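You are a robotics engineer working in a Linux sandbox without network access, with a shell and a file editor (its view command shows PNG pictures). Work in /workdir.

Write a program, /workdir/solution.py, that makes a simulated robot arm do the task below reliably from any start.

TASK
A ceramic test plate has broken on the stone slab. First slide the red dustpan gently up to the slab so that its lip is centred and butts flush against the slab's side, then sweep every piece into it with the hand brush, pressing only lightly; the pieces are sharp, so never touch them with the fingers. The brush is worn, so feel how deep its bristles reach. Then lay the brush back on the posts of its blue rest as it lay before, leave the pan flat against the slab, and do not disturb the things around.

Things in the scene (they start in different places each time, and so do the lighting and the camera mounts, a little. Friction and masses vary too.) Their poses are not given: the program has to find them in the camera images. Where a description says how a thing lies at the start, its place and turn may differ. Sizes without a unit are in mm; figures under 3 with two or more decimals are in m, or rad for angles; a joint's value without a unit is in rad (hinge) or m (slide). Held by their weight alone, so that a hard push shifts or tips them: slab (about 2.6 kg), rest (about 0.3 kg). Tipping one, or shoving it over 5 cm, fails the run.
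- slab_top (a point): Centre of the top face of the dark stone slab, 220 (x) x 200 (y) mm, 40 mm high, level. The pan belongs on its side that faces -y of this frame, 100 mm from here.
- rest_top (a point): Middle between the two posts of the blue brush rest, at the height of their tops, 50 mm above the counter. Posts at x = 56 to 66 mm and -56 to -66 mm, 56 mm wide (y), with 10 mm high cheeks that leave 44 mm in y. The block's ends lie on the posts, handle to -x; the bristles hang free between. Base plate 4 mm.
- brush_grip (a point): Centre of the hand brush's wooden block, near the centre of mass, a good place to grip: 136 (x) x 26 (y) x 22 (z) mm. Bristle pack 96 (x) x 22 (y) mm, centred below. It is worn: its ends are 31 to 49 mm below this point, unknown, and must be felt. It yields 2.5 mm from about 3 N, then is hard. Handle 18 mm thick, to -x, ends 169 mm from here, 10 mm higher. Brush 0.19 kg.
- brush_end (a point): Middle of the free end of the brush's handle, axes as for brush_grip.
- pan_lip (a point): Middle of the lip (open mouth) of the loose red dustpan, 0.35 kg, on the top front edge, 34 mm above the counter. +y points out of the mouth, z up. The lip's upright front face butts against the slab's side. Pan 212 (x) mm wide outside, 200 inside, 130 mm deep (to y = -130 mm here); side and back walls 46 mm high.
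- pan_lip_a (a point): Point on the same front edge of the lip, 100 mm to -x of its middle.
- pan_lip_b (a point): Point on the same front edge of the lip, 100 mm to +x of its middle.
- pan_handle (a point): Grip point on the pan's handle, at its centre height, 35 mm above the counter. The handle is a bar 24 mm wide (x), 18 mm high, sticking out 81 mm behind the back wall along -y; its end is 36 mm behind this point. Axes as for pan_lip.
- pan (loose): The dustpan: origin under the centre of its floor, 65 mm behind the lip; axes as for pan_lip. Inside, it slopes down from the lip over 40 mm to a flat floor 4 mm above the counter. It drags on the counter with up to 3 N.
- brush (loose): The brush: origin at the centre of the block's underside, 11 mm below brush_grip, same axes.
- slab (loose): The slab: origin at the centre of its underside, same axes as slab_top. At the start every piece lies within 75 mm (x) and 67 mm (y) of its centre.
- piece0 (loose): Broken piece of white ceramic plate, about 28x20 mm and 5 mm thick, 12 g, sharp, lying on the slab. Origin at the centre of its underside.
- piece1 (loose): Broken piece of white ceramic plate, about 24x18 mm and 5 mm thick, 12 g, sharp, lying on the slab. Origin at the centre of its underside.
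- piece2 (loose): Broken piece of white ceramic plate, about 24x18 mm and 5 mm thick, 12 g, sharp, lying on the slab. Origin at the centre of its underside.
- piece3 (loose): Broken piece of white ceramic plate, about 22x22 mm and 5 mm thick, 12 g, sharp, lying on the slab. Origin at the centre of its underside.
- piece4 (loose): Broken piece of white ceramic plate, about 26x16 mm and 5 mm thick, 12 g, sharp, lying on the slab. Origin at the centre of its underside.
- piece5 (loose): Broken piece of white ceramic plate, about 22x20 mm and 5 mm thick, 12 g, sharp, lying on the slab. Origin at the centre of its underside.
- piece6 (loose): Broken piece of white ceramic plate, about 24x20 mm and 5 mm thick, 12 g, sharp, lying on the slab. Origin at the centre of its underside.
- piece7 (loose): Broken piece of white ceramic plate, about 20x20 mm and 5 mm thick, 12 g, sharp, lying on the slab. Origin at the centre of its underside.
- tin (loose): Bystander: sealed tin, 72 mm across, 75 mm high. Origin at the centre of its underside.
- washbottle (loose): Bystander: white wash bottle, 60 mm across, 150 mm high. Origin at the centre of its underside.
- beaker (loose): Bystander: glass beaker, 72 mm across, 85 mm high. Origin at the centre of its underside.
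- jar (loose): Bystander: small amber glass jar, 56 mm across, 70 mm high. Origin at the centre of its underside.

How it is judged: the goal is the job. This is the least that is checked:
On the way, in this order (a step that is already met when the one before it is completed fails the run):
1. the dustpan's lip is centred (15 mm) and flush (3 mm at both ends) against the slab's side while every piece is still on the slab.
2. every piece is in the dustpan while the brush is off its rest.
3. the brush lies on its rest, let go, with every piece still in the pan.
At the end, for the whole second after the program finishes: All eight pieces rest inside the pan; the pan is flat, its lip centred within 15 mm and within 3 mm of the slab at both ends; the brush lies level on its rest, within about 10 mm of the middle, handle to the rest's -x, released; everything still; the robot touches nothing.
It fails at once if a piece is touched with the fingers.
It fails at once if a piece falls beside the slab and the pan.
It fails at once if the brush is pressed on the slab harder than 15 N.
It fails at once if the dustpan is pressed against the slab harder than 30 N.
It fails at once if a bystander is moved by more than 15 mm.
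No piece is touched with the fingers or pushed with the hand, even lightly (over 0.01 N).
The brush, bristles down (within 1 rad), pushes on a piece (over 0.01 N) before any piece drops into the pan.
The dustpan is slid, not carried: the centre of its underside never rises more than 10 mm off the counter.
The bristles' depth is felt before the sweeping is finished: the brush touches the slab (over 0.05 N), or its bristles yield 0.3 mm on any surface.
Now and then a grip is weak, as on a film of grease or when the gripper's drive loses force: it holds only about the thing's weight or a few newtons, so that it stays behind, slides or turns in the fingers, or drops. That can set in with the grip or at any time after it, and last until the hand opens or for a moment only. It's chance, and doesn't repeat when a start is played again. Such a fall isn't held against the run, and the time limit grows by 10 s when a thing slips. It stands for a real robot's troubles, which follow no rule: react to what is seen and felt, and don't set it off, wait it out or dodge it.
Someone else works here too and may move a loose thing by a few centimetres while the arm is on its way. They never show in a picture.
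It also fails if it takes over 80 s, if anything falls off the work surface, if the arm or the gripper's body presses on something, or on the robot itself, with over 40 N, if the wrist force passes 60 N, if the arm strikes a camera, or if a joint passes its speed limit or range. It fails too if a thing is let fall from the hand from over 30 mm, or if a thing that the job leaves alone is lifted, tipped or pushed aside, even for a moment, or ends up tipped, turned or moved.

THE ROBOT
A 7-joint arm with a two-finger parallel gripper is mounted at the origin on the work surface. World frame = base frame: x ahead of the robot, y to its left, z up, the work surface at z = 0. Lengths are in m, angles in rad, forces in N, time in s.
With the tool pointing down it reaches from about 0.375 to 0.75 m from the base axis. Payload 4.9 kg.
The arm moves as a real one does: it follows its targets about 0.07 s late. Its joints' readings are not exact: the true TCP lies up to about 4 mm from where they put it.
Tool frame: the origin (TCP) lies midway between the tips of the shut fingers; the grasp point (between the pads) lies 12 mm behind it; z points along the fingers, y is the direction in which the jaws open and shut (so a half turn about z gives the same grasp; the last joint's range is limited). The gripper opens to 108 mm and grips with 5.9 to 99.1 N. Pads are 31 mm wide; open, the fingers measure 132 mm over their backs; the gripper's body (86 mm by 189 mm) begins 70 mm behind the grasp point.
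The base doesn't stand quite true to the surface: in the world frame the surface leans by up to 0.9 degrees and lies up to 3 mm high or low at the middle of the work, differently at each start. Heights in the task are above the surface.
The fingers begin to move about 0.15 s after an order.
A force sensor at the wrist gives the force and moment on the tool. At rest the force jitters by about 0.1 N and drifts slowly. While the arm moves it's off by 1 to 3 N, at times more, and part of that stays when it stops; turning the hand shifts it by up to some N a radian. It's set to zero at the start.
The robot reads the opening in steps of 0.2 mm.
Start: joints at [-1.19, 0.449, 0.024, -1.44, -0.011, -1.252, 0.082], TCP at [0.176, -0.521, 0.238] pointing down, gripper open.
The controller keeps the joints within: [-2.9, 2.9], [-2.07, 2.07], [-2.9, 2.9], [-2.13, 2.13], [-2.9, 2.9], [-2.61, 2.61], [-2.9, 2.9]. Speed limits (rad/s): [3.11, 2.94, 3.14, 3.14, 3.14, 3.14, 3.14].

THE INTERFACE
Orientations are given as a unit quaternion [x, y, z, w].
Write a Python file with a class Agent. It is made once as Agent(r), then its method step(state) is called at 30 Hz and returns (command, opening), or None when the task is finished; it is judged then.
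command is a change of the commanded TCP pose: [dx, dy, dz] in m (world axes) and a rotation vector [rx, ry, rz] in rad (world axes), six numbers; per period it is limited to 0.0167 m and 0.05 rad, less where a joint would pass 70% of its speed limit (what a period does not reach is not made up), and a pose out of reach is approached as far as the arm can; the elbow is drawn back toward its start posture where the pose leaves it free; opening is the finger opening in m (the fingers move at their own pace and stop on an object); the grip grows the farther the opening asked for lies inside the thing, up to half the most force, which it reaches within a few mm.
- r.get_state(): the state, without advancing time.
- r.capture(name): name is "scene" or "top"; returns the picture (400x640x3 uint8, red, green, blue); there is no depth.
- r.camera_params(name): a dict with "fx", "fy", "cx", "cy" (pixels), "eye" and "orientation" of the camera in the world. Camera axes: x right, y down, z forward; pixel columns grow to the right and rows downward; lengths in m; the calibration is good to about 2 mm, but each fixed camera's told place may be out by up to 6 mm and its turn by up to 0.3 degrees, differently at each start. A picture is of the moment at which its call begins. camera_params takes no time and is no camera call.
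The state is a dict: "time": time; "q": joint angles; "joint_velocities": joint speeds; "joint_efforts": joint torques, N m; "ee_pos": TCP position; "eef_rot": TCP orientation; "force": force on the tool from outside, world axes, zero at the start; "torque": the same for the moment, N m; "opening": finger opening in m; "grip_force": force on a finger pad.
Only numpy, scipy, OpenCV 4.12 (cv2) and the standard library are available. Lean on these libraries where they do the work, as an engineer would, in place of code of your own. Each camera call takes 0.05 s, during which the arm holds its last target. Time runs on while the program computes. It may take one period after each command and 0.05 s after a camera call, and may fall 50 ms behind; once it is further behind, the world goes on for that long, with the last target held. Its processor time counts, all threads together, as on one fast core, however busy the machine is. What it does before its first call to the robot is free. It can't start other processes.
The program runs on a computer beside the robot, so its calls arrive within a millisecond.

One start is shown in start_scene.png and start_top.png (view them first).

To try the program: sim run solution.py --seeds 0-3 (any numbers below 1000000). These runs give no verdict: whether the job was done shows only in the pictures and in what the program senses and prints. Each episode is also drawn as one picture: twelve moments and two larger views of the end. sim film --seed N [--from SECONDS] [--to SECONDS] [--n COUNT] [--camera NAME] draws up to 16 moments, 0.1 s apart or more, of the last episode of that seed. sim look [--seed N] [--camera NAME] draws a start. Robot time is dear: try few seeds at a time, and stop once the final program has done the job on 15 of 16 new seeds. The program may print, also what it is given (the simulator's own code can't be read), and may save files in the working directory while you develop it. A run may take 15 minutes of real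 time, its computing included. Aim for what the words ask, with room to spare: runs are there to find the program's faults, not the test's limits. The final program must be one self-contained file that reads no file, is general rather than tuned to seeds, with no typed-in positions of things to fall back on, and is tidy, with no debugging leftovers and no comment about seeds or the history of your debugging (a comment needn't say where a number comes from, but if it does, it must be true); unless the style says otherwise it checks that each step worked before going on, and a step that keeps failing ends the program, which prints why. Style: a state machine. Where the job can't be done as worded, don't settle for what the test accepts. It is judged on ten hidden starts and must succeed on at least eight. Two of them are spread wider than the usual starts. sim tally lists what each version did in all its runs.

View /workdir/start_scene.png

View /workdir/start_top.png

```bash
cd /workdir; ls -la; sim --help; sim run --help; sim look --help; sim film --help; nproc; python3 -c "import matplotlib, PIL"
```

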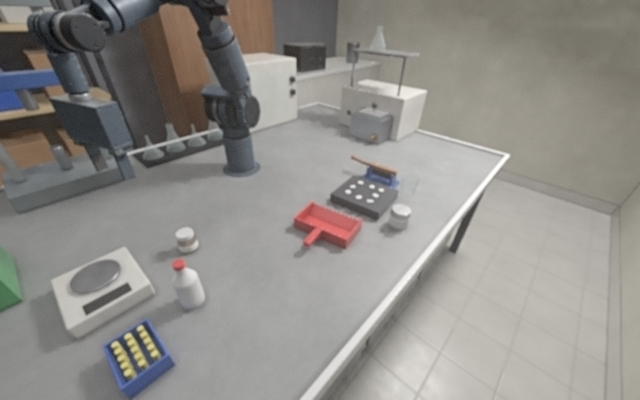

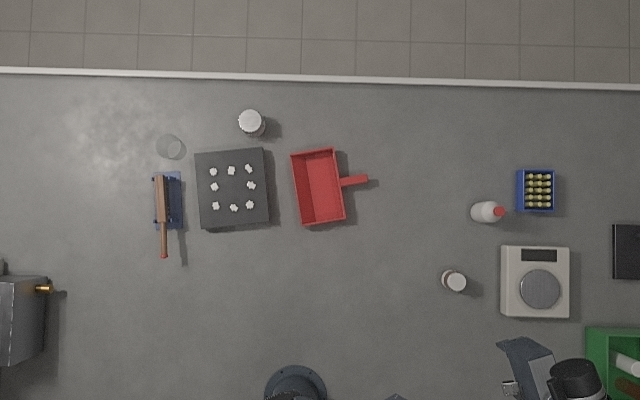

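```text
total 620
drwxr-xr-x  3 agent agent   4096 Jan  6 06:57 .
drwxr-xr-x 23 root  root    4096 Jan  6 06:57 ..
drwxr-xr-x  2 agent agent   4096 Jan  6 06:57 pics
-rw-r--r--  1 agent agent 310009 Jan  1  1970 start_scene.png
-rw-r--r--  1 agent agent 310515 Jan  1  1970 start_top.png
usage: sim [-h] {run,look,film,tally} ...

positional arguments:
  {run,look,film,tally}

options:
  -h, --help            show this help message and exit
usage: sim run [-h] [--seeds SEEDS] [--film] program

positional arguments:
  program

options:
  -h, --help     show this help message and exit
  --seeds SEEDS
  --film
usage: sim look [-h] [--seed SEED] [--camera CAMERA]

options:
  -h, --help       show this help message and exit
  --seed SEED
  --camera CAMERA
usage: sim film [-h] [--seed SEED] [--from START] [--to STOP] [--n N]
                [--camera CAMERA]

options:
  -h, --help       show this help message and exit
  --seed SEED
  --from START
  --to STOP
  --n N
  --camera CAMERA
4
Traceback (most recent call last):
  File "<string>", line 1, in <module>
    import matplotlib, PIL
ModuleNotFoundError: No module named 'matplotlib'
```

```bash
cd /workdir; mkdir -p dev; cat > dev/grab.py <<'E'
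import numpy as np, cv2, pickle, time, os
class Agent:
    def __init__(s,r):
        s.r=r
        d={}
        for n in ('top','scene'):
            d[n]=[r.capture(n) for _ in range(4)]; d[n+'_p']=r.camera_params(n)
        d['st']=r.get_state()
        print(d['top_p'],d['scene_p'],d['st'])
        k=len([f for f in os.listdir('/workdir/dev') if f.startswith('g_')])
        pickle.dump(d,open('/workdir/dev/g_%d.pkl'%k,'wb'))
    def step(s,st): return None
E
sim run dev/grab.py --seeds 0-1; sim look --seed 2; sim look --seed 2 --camera top; ls pics dev; sim tally
```

```text
seed 0: ran (1.7 s)
  peaks (forces smoothed over 0.04 s; joint_speed as a share of its limit): {'wrist_N': 0.02, 'joint_speed': 0.0}
  printed:
    {'fx': 452.8436038513844, 'fy': 452.8436038513844, 'cx': 315.4227679672859, 'cy': 200.87614181606992, 'eye': array([ 0.48918437, -0.07193546,  1.31336701]), 'orientation': array([-0.70402483,  0.70937705, -0.02150083,  0.0259028 ])} {'fx': 266.33345886762606, 'fy': 266.33345886762606, 'cx': 318.3964909598582, 'cy': 205.79273561324464, 'eye': array([ 1.07203163, -0.63842205,  0.6403471 ]), 'orientation': array([ 0.83412864,  0.31623894, -0.15652396, -0.42393702])} {'time': 0.4, 'q': array([-1.18979468,  0.44992289,  0.02434693, -1.44057447, -0.01105786,
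           -1.25232997,  0.08160046]), 'joint_velocities': array([ 0.00039255, -0.00012787, -0.00032656,  0.00040423,  0.0001587 ,
           -0.00049921, -0.00047483]), 'joint_efforts': array([-2.39027602e-01, -3.96235381e+01, -2.07195006e+00,  1.49240962e+01,
           -8.45108233e-01,  5.14690887e-02, -3.73178613e-02]), 'ee_pos': array([ 0.17546862, -0.521012  ,  0.23798149]), 'eef_rot': array([ 8.12132639e-01, -5.83472597e-01, -4.48297852e-04, -3.21813642e-04]), 'force': array([0.01561239, 0.03035684, 0.03248649]), 'torque': array([-0.00017516,  0.00157682,  0.00376486]), 'grip_force': 0.0, 'opening': 0.107474}
seed 1: ran (1.7 s)
  peaks (forces smoothed over 0.04 s; joint_speed as a share of its limit): {'wrist_N': 0.02, 'joint_speed': 0.0}
  printed:
    {'fx': 452.8436038513844, 'fy': 452.8436038513844, 'cx': 315.4227679672859, 'cy': 200.87614181606992, 'eye': array([ 0.48789264, -0.04930156,  1.33277303]), 'orientation': array([-0.69956302,  0.71385503, -0.02230494,  0.02291429])} {'fx': 266.33345886762606, 'fy': 266.33345886762606, 'cx': 318.3964909598582, 'cy': 205.79273561324464, 'eye': array([ 1.08211461, -0.65397592,  0.59827733]), 'orientation': array([ 0.82812341,  0.30339039, -0.16329178, -0.44215573])} {'time': 0.4, 'q': array([-1.1898056 ,  0.44992729,  0.02434562, -1.44020735, -0.0110561 ,
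           -1.25233302,  0.0815999 ]), 'joint_velocities': array([ 6.53123086e-05,  1.86892032e-05, -7.68711128e-04, -2.18703689e-04,
            7.28350665e-04, -7.07993907e-04,  1.24347669e-04]), 'joint_efforts': array([  0.47583666, -39.77110668,  -1.77176929,  16.57372711,
            -0.77069051,  -0.06986512,  -0.05758038]), 'ee_pos': array([ 0.1755284 , -0.52117115,  0.23810618]), 'eef_rot': array([ 8.12128054e-01, -5.83479121e-01, -2.94206695e-04, -2.29122482e-04]), 'force': array([ 0.06870337,  0.02027235, -0.0299125 ]), 'torque': array([-0.00123814, -0.00068082,  0.00426626]), 'grip_force': 0.0, 'opening': 0.107474}
2 run
picture: /workdir/pics/look_1.png
picture: /workdir/pics/look_2.png
dev:
g_0.pkl
g_1.pkl
grab.py

pics:
look_1.png
look_2.png
version 1, dev/grab.py: 2 runs, on seeds 0-1; peak wrist force 0 N, highest fall 0 mm, largest shift of a thing to be left alone 0 mm
The program as it stands hasn't run.
```

```bash
cd /workdir; sed -i '/print(d/d' dev/grab.py; sim run dev/grab.py --seeds 2-11 | tail -3; cat > dev/mont.py <<'E'
import pickle,cv2,numpy as np
D=[pickle.load(open('dev/g_%d.pkl'%k,'rb')) for k in range(12)]
for n in('top','scene'):
    im=[d[n][0][:,:,::-1] for d in D]
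    cv2.imwrite('dev/m_%s.png'%n,np.vstack([np.hstack(im[i*3:i*3+3]) for i in range(4)]))
for d in D: print(d['top_p']['eye'],d['scene_p']['eye'])
E
python3 dev/mont.py
```

View /workdir/dev/m_top.png

View /workdir/dev/m_scene.png

```text
seed 11: ran (1.7 s)
  peaks (forces smoothed over 0.04 s; joint_speed as a share of its limit): {'wrist_N': 0.02, 'joint_speed': 0.0}
10 run
[ 0.48789264 -0.04930156  1.33277303] [ 1.08211461 -0.65397592  0.59827733]
[ 0.48918437 -0.07193546  1.31336701] [ 1.07203163 -0.63842205  0.6403471 ]
[ 0.47923943 -0.04735434  1.3364656 ] [ 1.08951323 -0.6334109   0.62321545]
[ 0.48165802 -0.05560067  1.32213431] [ 1.07836254 -0.65330367  0.61983909]
[ 0.4759012  -0.05601044  1.33452848] [ 1.08100128 -0.64506218  0.63256409]
[ 0.48418237 -0.05996085  1.33900945] [ 1.09351647 -0.61558847  0.62919512]
[ 0.52264257 -0.06801392  1.32820754] [ 1.08029675 -0.64050697  0.63061905]
[ 0.51022229 -0.04027628  1.32775569] [ 1.10830035 -0.63308802  0.60094867]
[ 0.45888565 -0.07585602  1.31637774] [ 1.06186463 -0.65758119  0.60122938]
[ 0.49518375 -0.04393256  1.33652701] [ 1.08558875 -0.62273967  0.61247364]
[ 0.52184353 -0.06775553  1.34409768] [ 1.08137378 -0.63169839  0.61980317]
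[ 0.47048565 -0.0519432   1.33919107] [ 1.06292999 -0.6135442   0.63069707]
```

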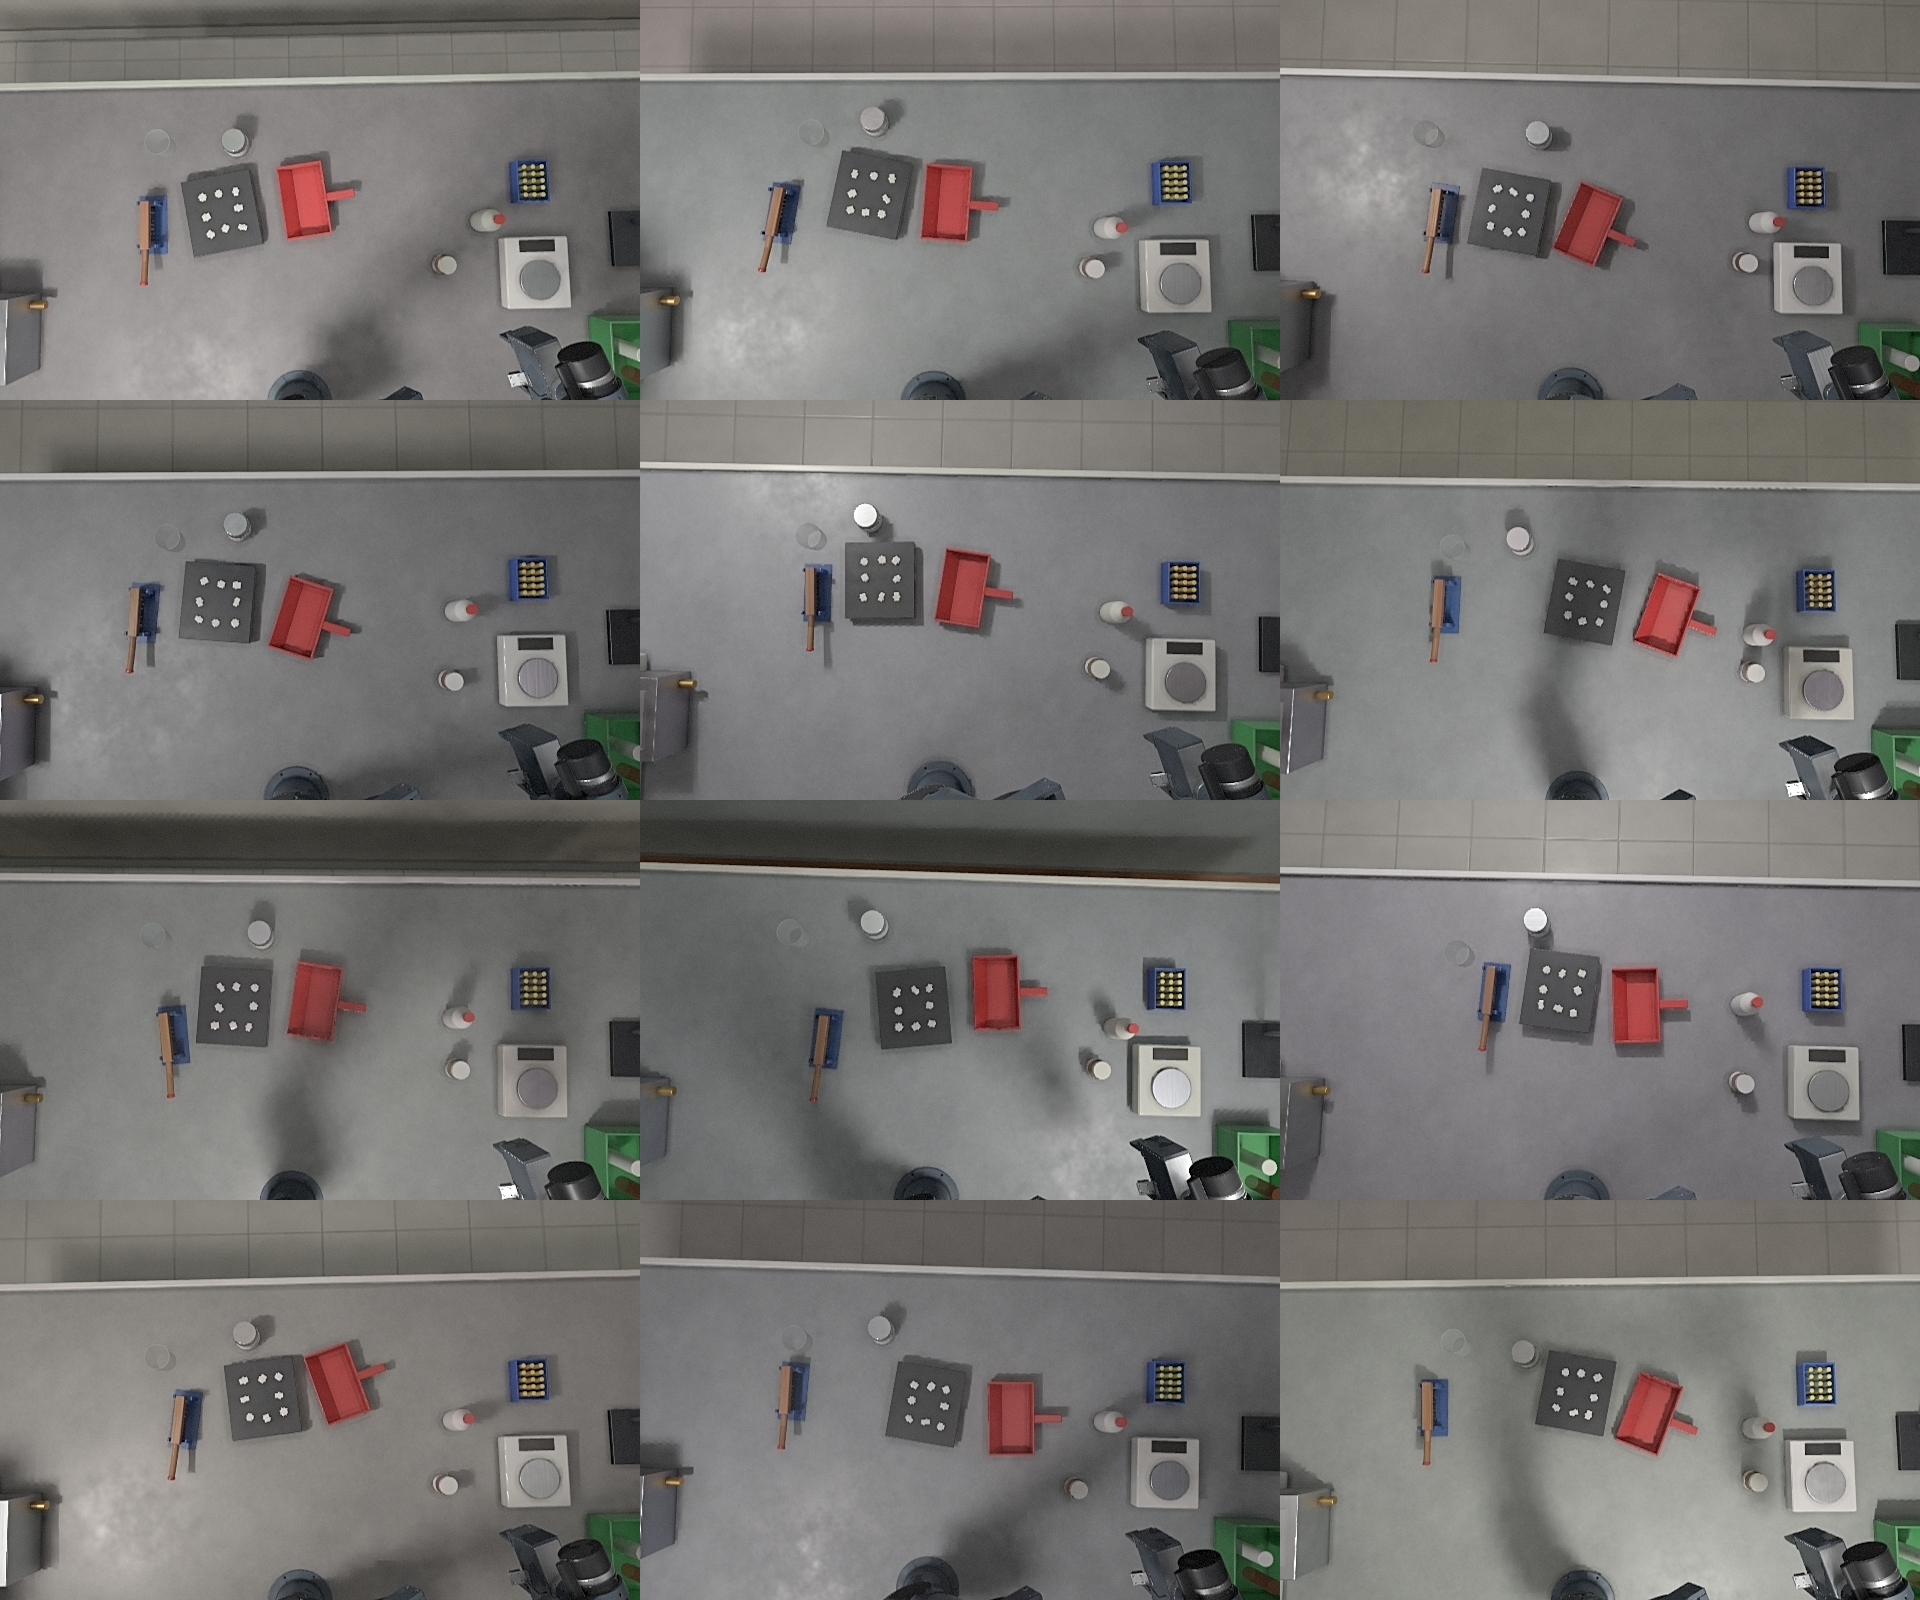

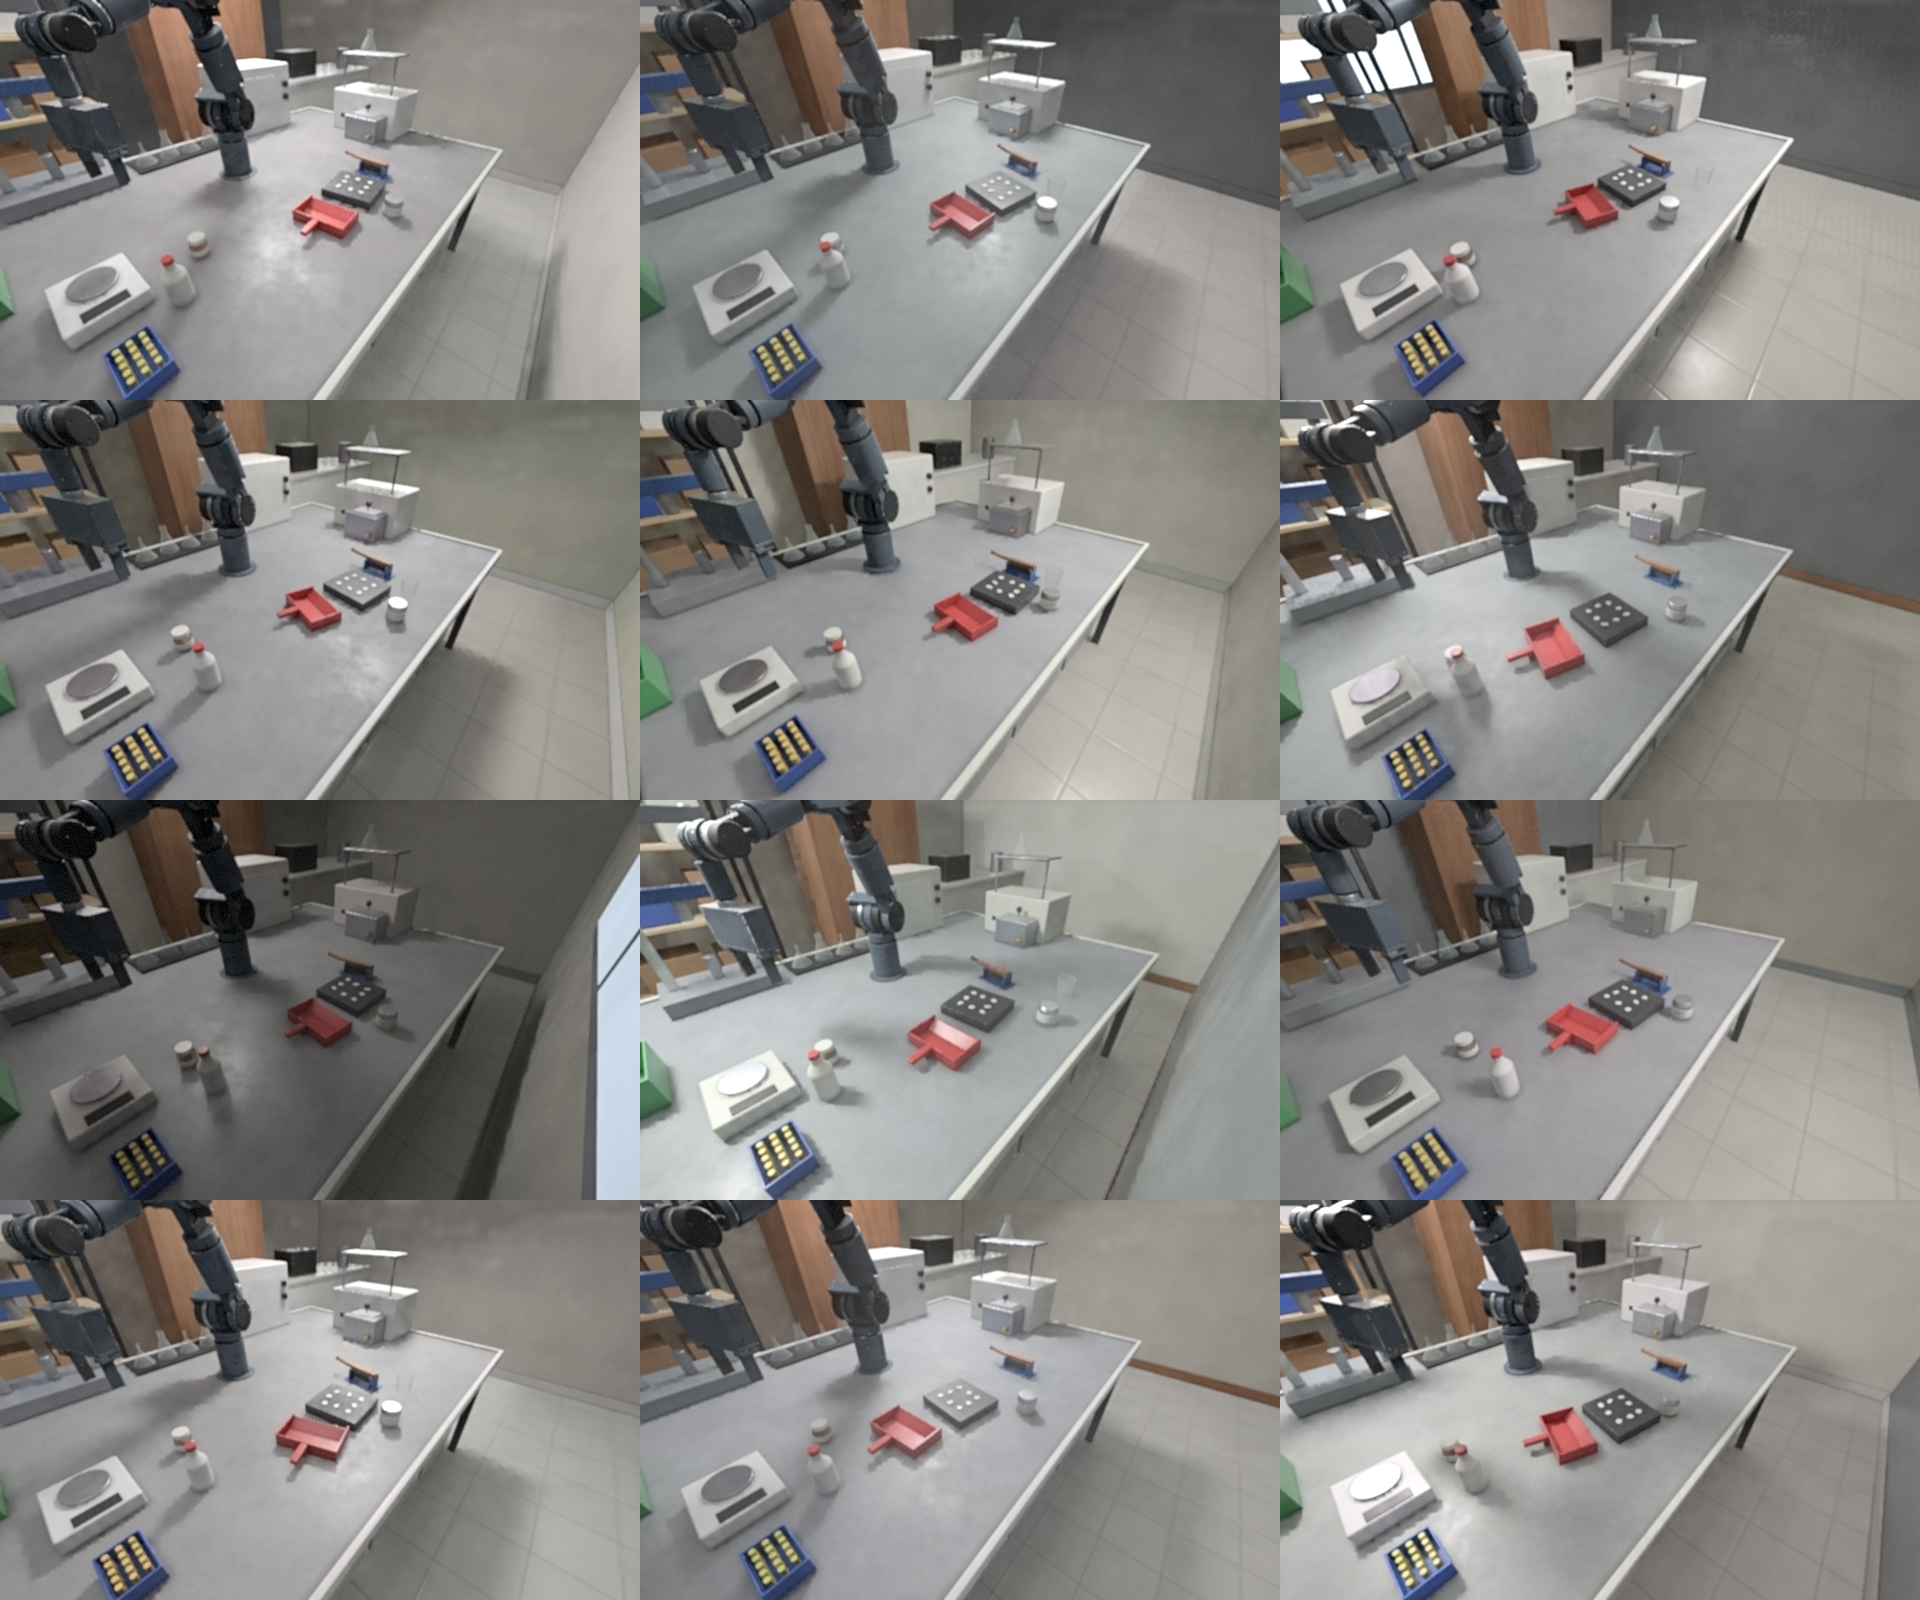

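```bash
cd /workdir; cat > dev/zoom.py <<'E'
import pickle,cv2,numpy as np
D=[pickle.load(open('dev/g_%d.pkl'%k,'rb')) for k in range(12)]
im=[cv2.resize(np.mean(D[k]['top'],0).astype(np.uint8)[95:305,120:440,::-1] if k!=0 else D[k]['top'][0][95:305,120:440,::-1],None,fx=3,fy=3,interpolation=cv2.INTER_CUBIC) for k in (0,2,5,7,9,11)]
cv2.imwrite('dev/z.png',np.vstack([np.hstack(im[i*2:i*2+2]) for i in range(3)]))
im=[cv2.resize(np.mean(D[k]['scene'],0).astype(np.uint8)[135:275,220:440,::-1],None,fx=4,fy=4,interpolation=cv2.INTER_CUBIC) for k in (0,2,5,7)]
cv2.imwrite('dev/z2.png',np.vstack([np.hstack(im[i*2:i*2+2]) for i in range(2)]))
print(np.std(np.array(D[0]['top'],float),0).mean())
E
python3 dev/zoom.py
```

View /workdir/dev/z.png

View /workdir/dev/z2.png

```text
1.41151793241086
```

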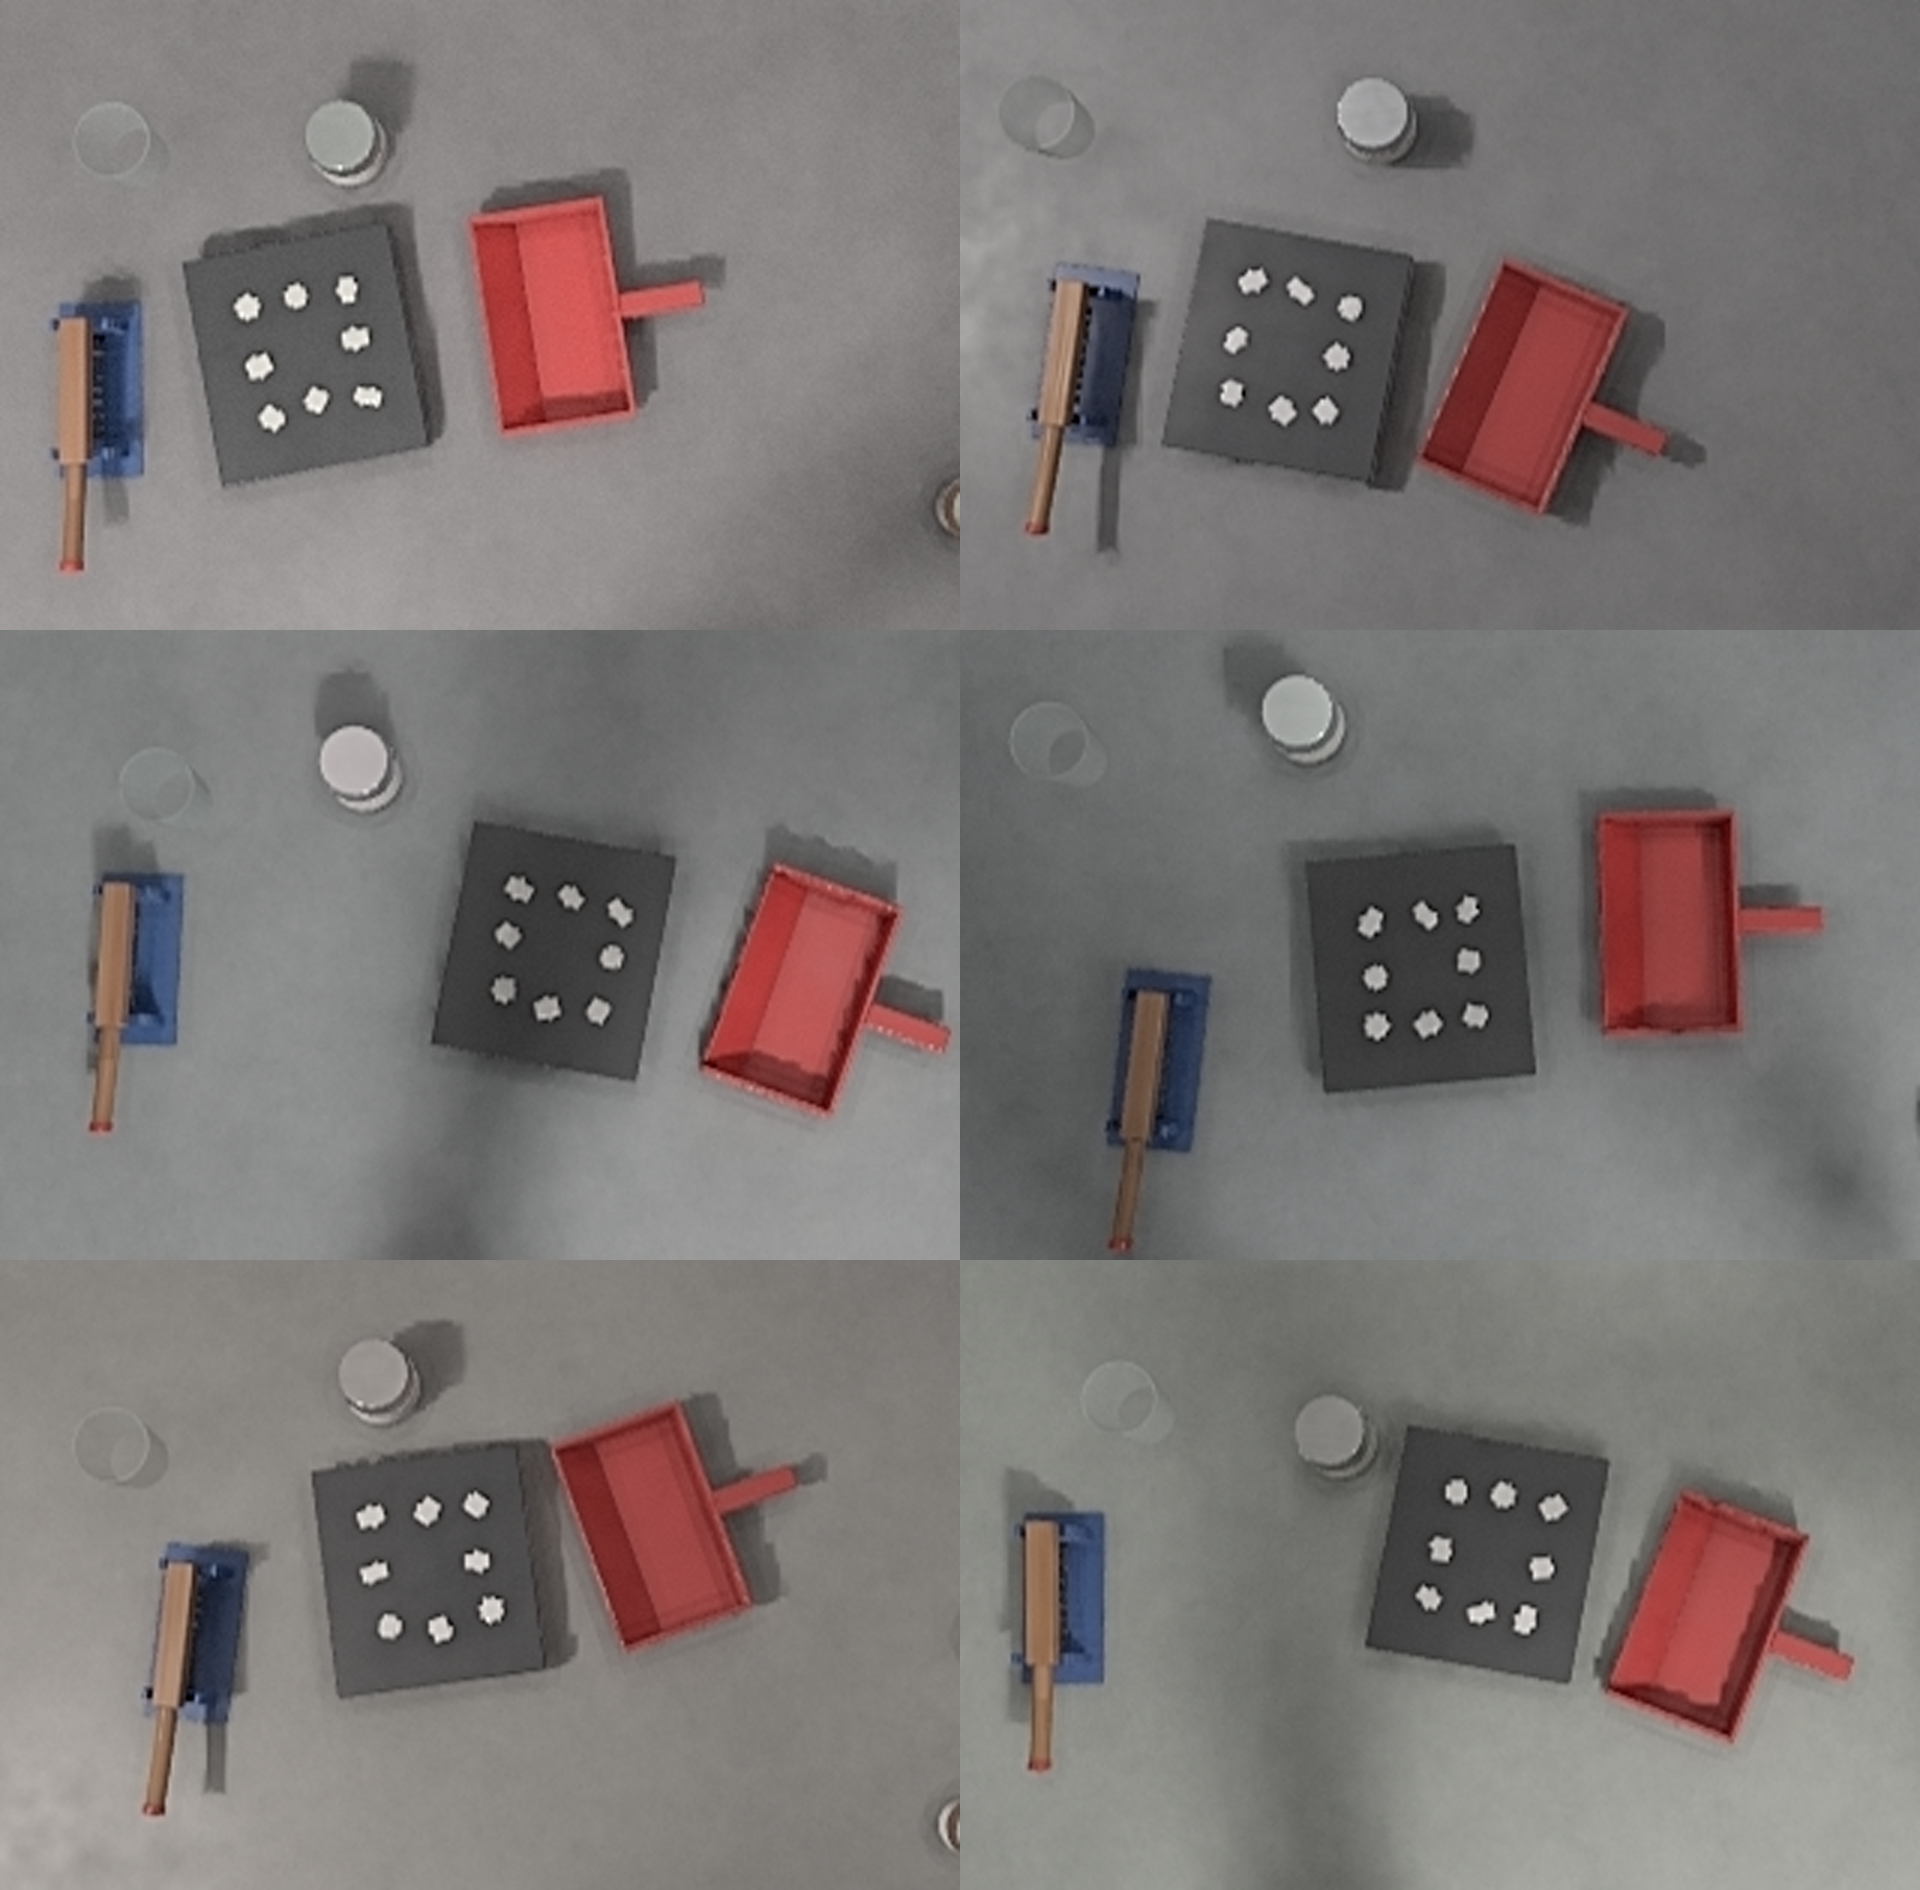

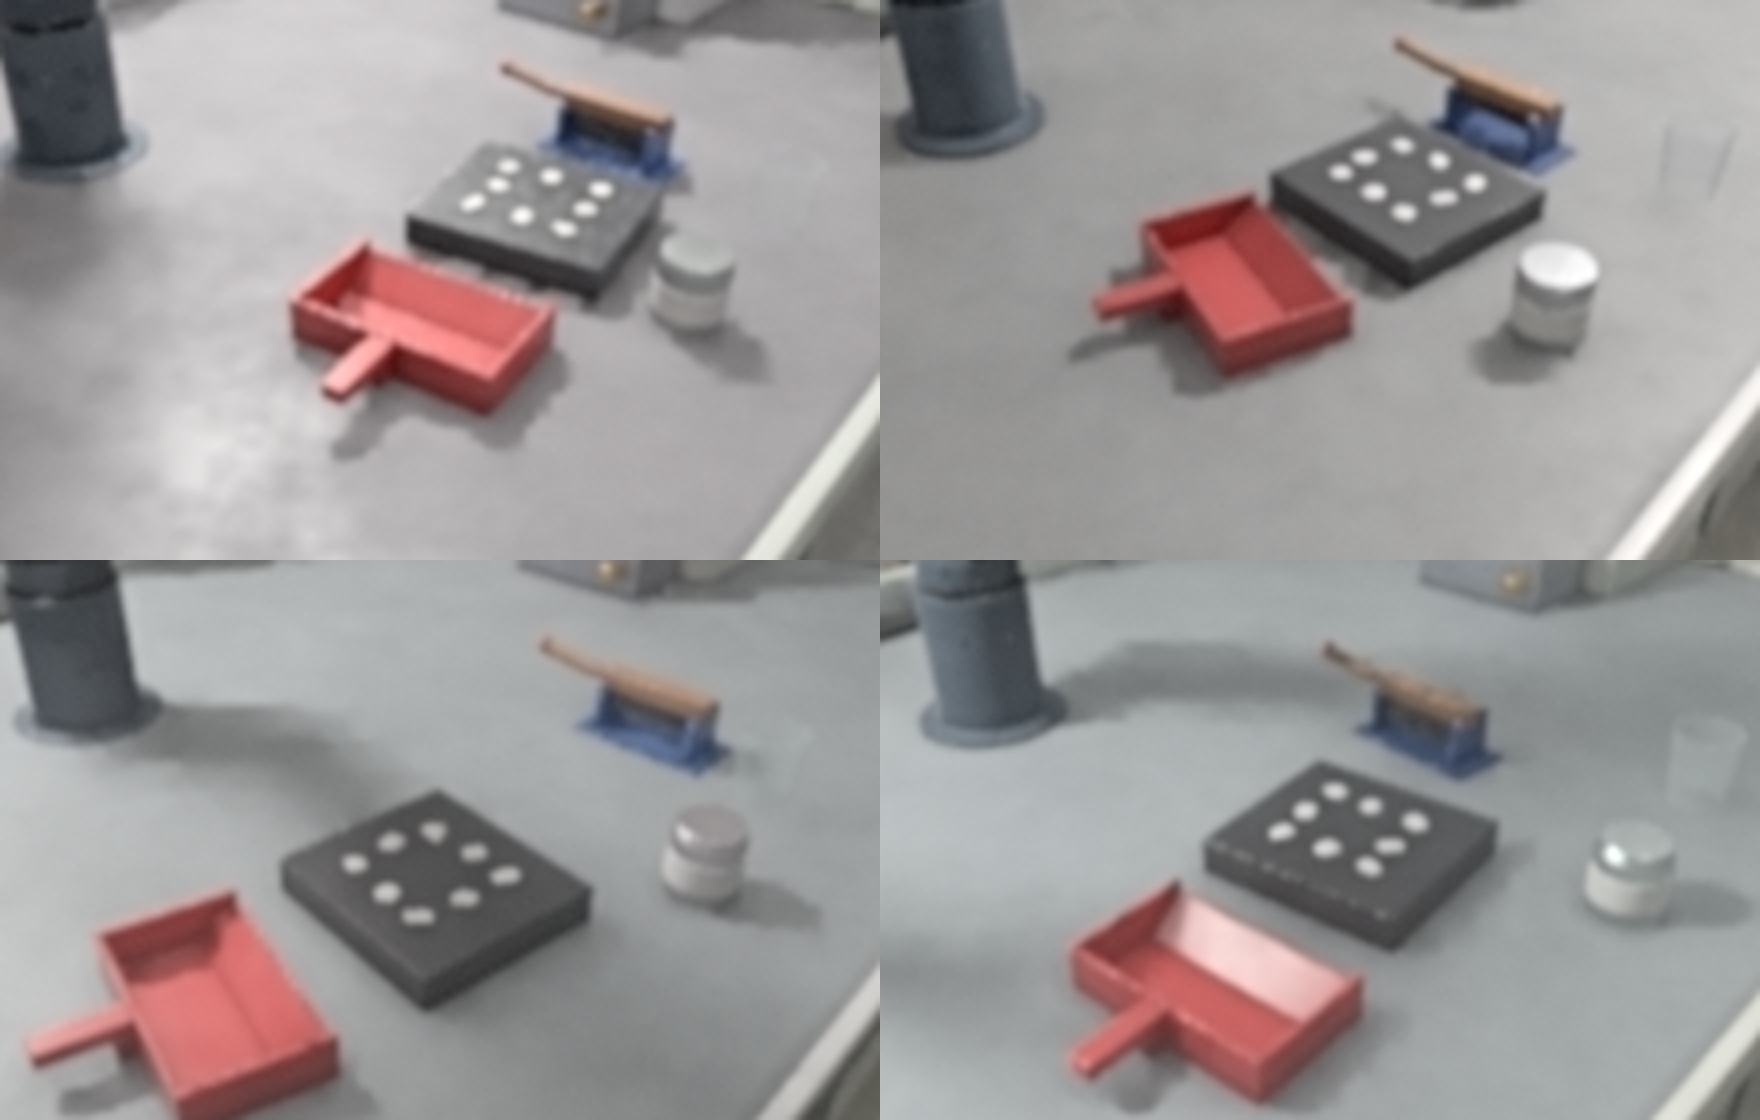

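```bash
cd /workdir; cat > dev/rect.py <<'E'
import pickle,cv2,numpy as np
from scipy.spatial.transform import Rotation as Rot
D=[pickle.load(open('dev/g_%d.pkl'%k,'rb')) for k in range(12)]
def proj(p,P):
    c=(P-p['eye'])@Rot.from_quat(p['orientation']).as_matrix()
    return np.stack([p['fx']*c[...,0]/c[...,2]+p['cx'],p['fy']*c[...,1]/c[...,2]+p['cy']],-1)
def rect(d,z,x0,x1,y0,y1,s=0.0005):
    X,Y=np.meshgrid(np.arange(x1,x0,-s),np.arange(y1,y0,-s),indexing='ij')
    uv=proj(d['top_p'],np.stack([X,Y,X*0+z],-1)).astype(np.float32)
    im=cv2.remap(np.mean(d['top'],0).astype(np.uint8),uv[...,0],uv[...,1],cv2.INTER_CUBIC)[:,:,::-1].copy()
    return im
a=rect(D[7],0.004,0.25,0.75,0.15,0.45); b=rect(D[7],0.046,0.25,0.75,-0.35,0.0); c=rect(D[11],0.072,0.25,0.75,0.2,0.5)
cv2.imwrite('dev/z.png',np.hstack([a,b,c]))
im=D[0]['top'][0]
np.set_printoptions(linewidth=220)
print(im[225,134:172].T); print(im[200,272:335].T); print(im[215,180:196].T);print(im[215,250:275].T)
E
python3 dev/rect.py
```

View /workdir/dev/z.png

```text
[[147 148 144 145 150 154 172 176 179 181 181 179 183 179 129  75  83  65  59  64  33  28  39  41  39  35  43  59  79  83  83  91  90  95 132 140 139 142]
 [143 144 138 136 135 130 140 138 137 137 137 136 141 142  98  52  69  59  60  70  42  39  52  55  54  51  60  77  99 103 102 108 102 102 134 139 136 138]
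 [143 143 136 132 127 117 121 114 110 109 109 109 116 121  83  45  69  67  73  87  63  63  78  83  84  84  95 115 139 144 142 142 129 119 143 143 137 139]]
[[152 155 146 142 146 140 147 154 164 169 157 157 166 167 174 167 174 174 177 178 176 170 171 163 170 202 206 208 207 208 213 208 209 212 209 214 214 212 215 213 215 211 211 218 217 213 206 205 205 200 197 196 202 210
  201 155 164 153 147 163 145 124 129]
 [146 148 139 135 138 130 131 126 117  99  68  53  56  53  59  51  57  57  60  60  58  54  56  49  56  88  91  92  90  90  94  89  90  92  88  93  92  90  92  90  91  87  87  95  93  90  84  84  85  81  79  81  90 102
  100  62  79  76  75  96  83  67  76]
 [145 148 139 134 138 130 131 125 116  97  66  52  54  52  58  50  56  56  58  59  57  52  54  47  55  86  89  89  88  88  92  87  88  90  86  91  90  88  90  88  89  85  85  92  91  88  82  82  83  79  78  79  88 100
   98  61  78  75  74  95  82  66  75]]
[[144 141 135 137 142 133 103  85  86  90  94  91  96  93  93  92]
 [140 137 132 134 139 130 101  83  86  90  94  90  95  93  93  92]
 [140 137 132 133 139 130 102  84  86  90  94  91  96  93  93  93]]
[[ 95  94  94  95  98  97  92  73  73  73  75  85  80  90  85  93 129 149 148 146 149 145 149 150 149]
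 [ 94  94  94  95  97  96  91  71  70  70  71  80  76  85  80  87 123 144 142 140 143 139 143 143 143]
 [ 95  94  94  95  98  97  91  71  71  70  71  80  75  85  80  87 123 143 142 140 143 139 143 143 142]]
```

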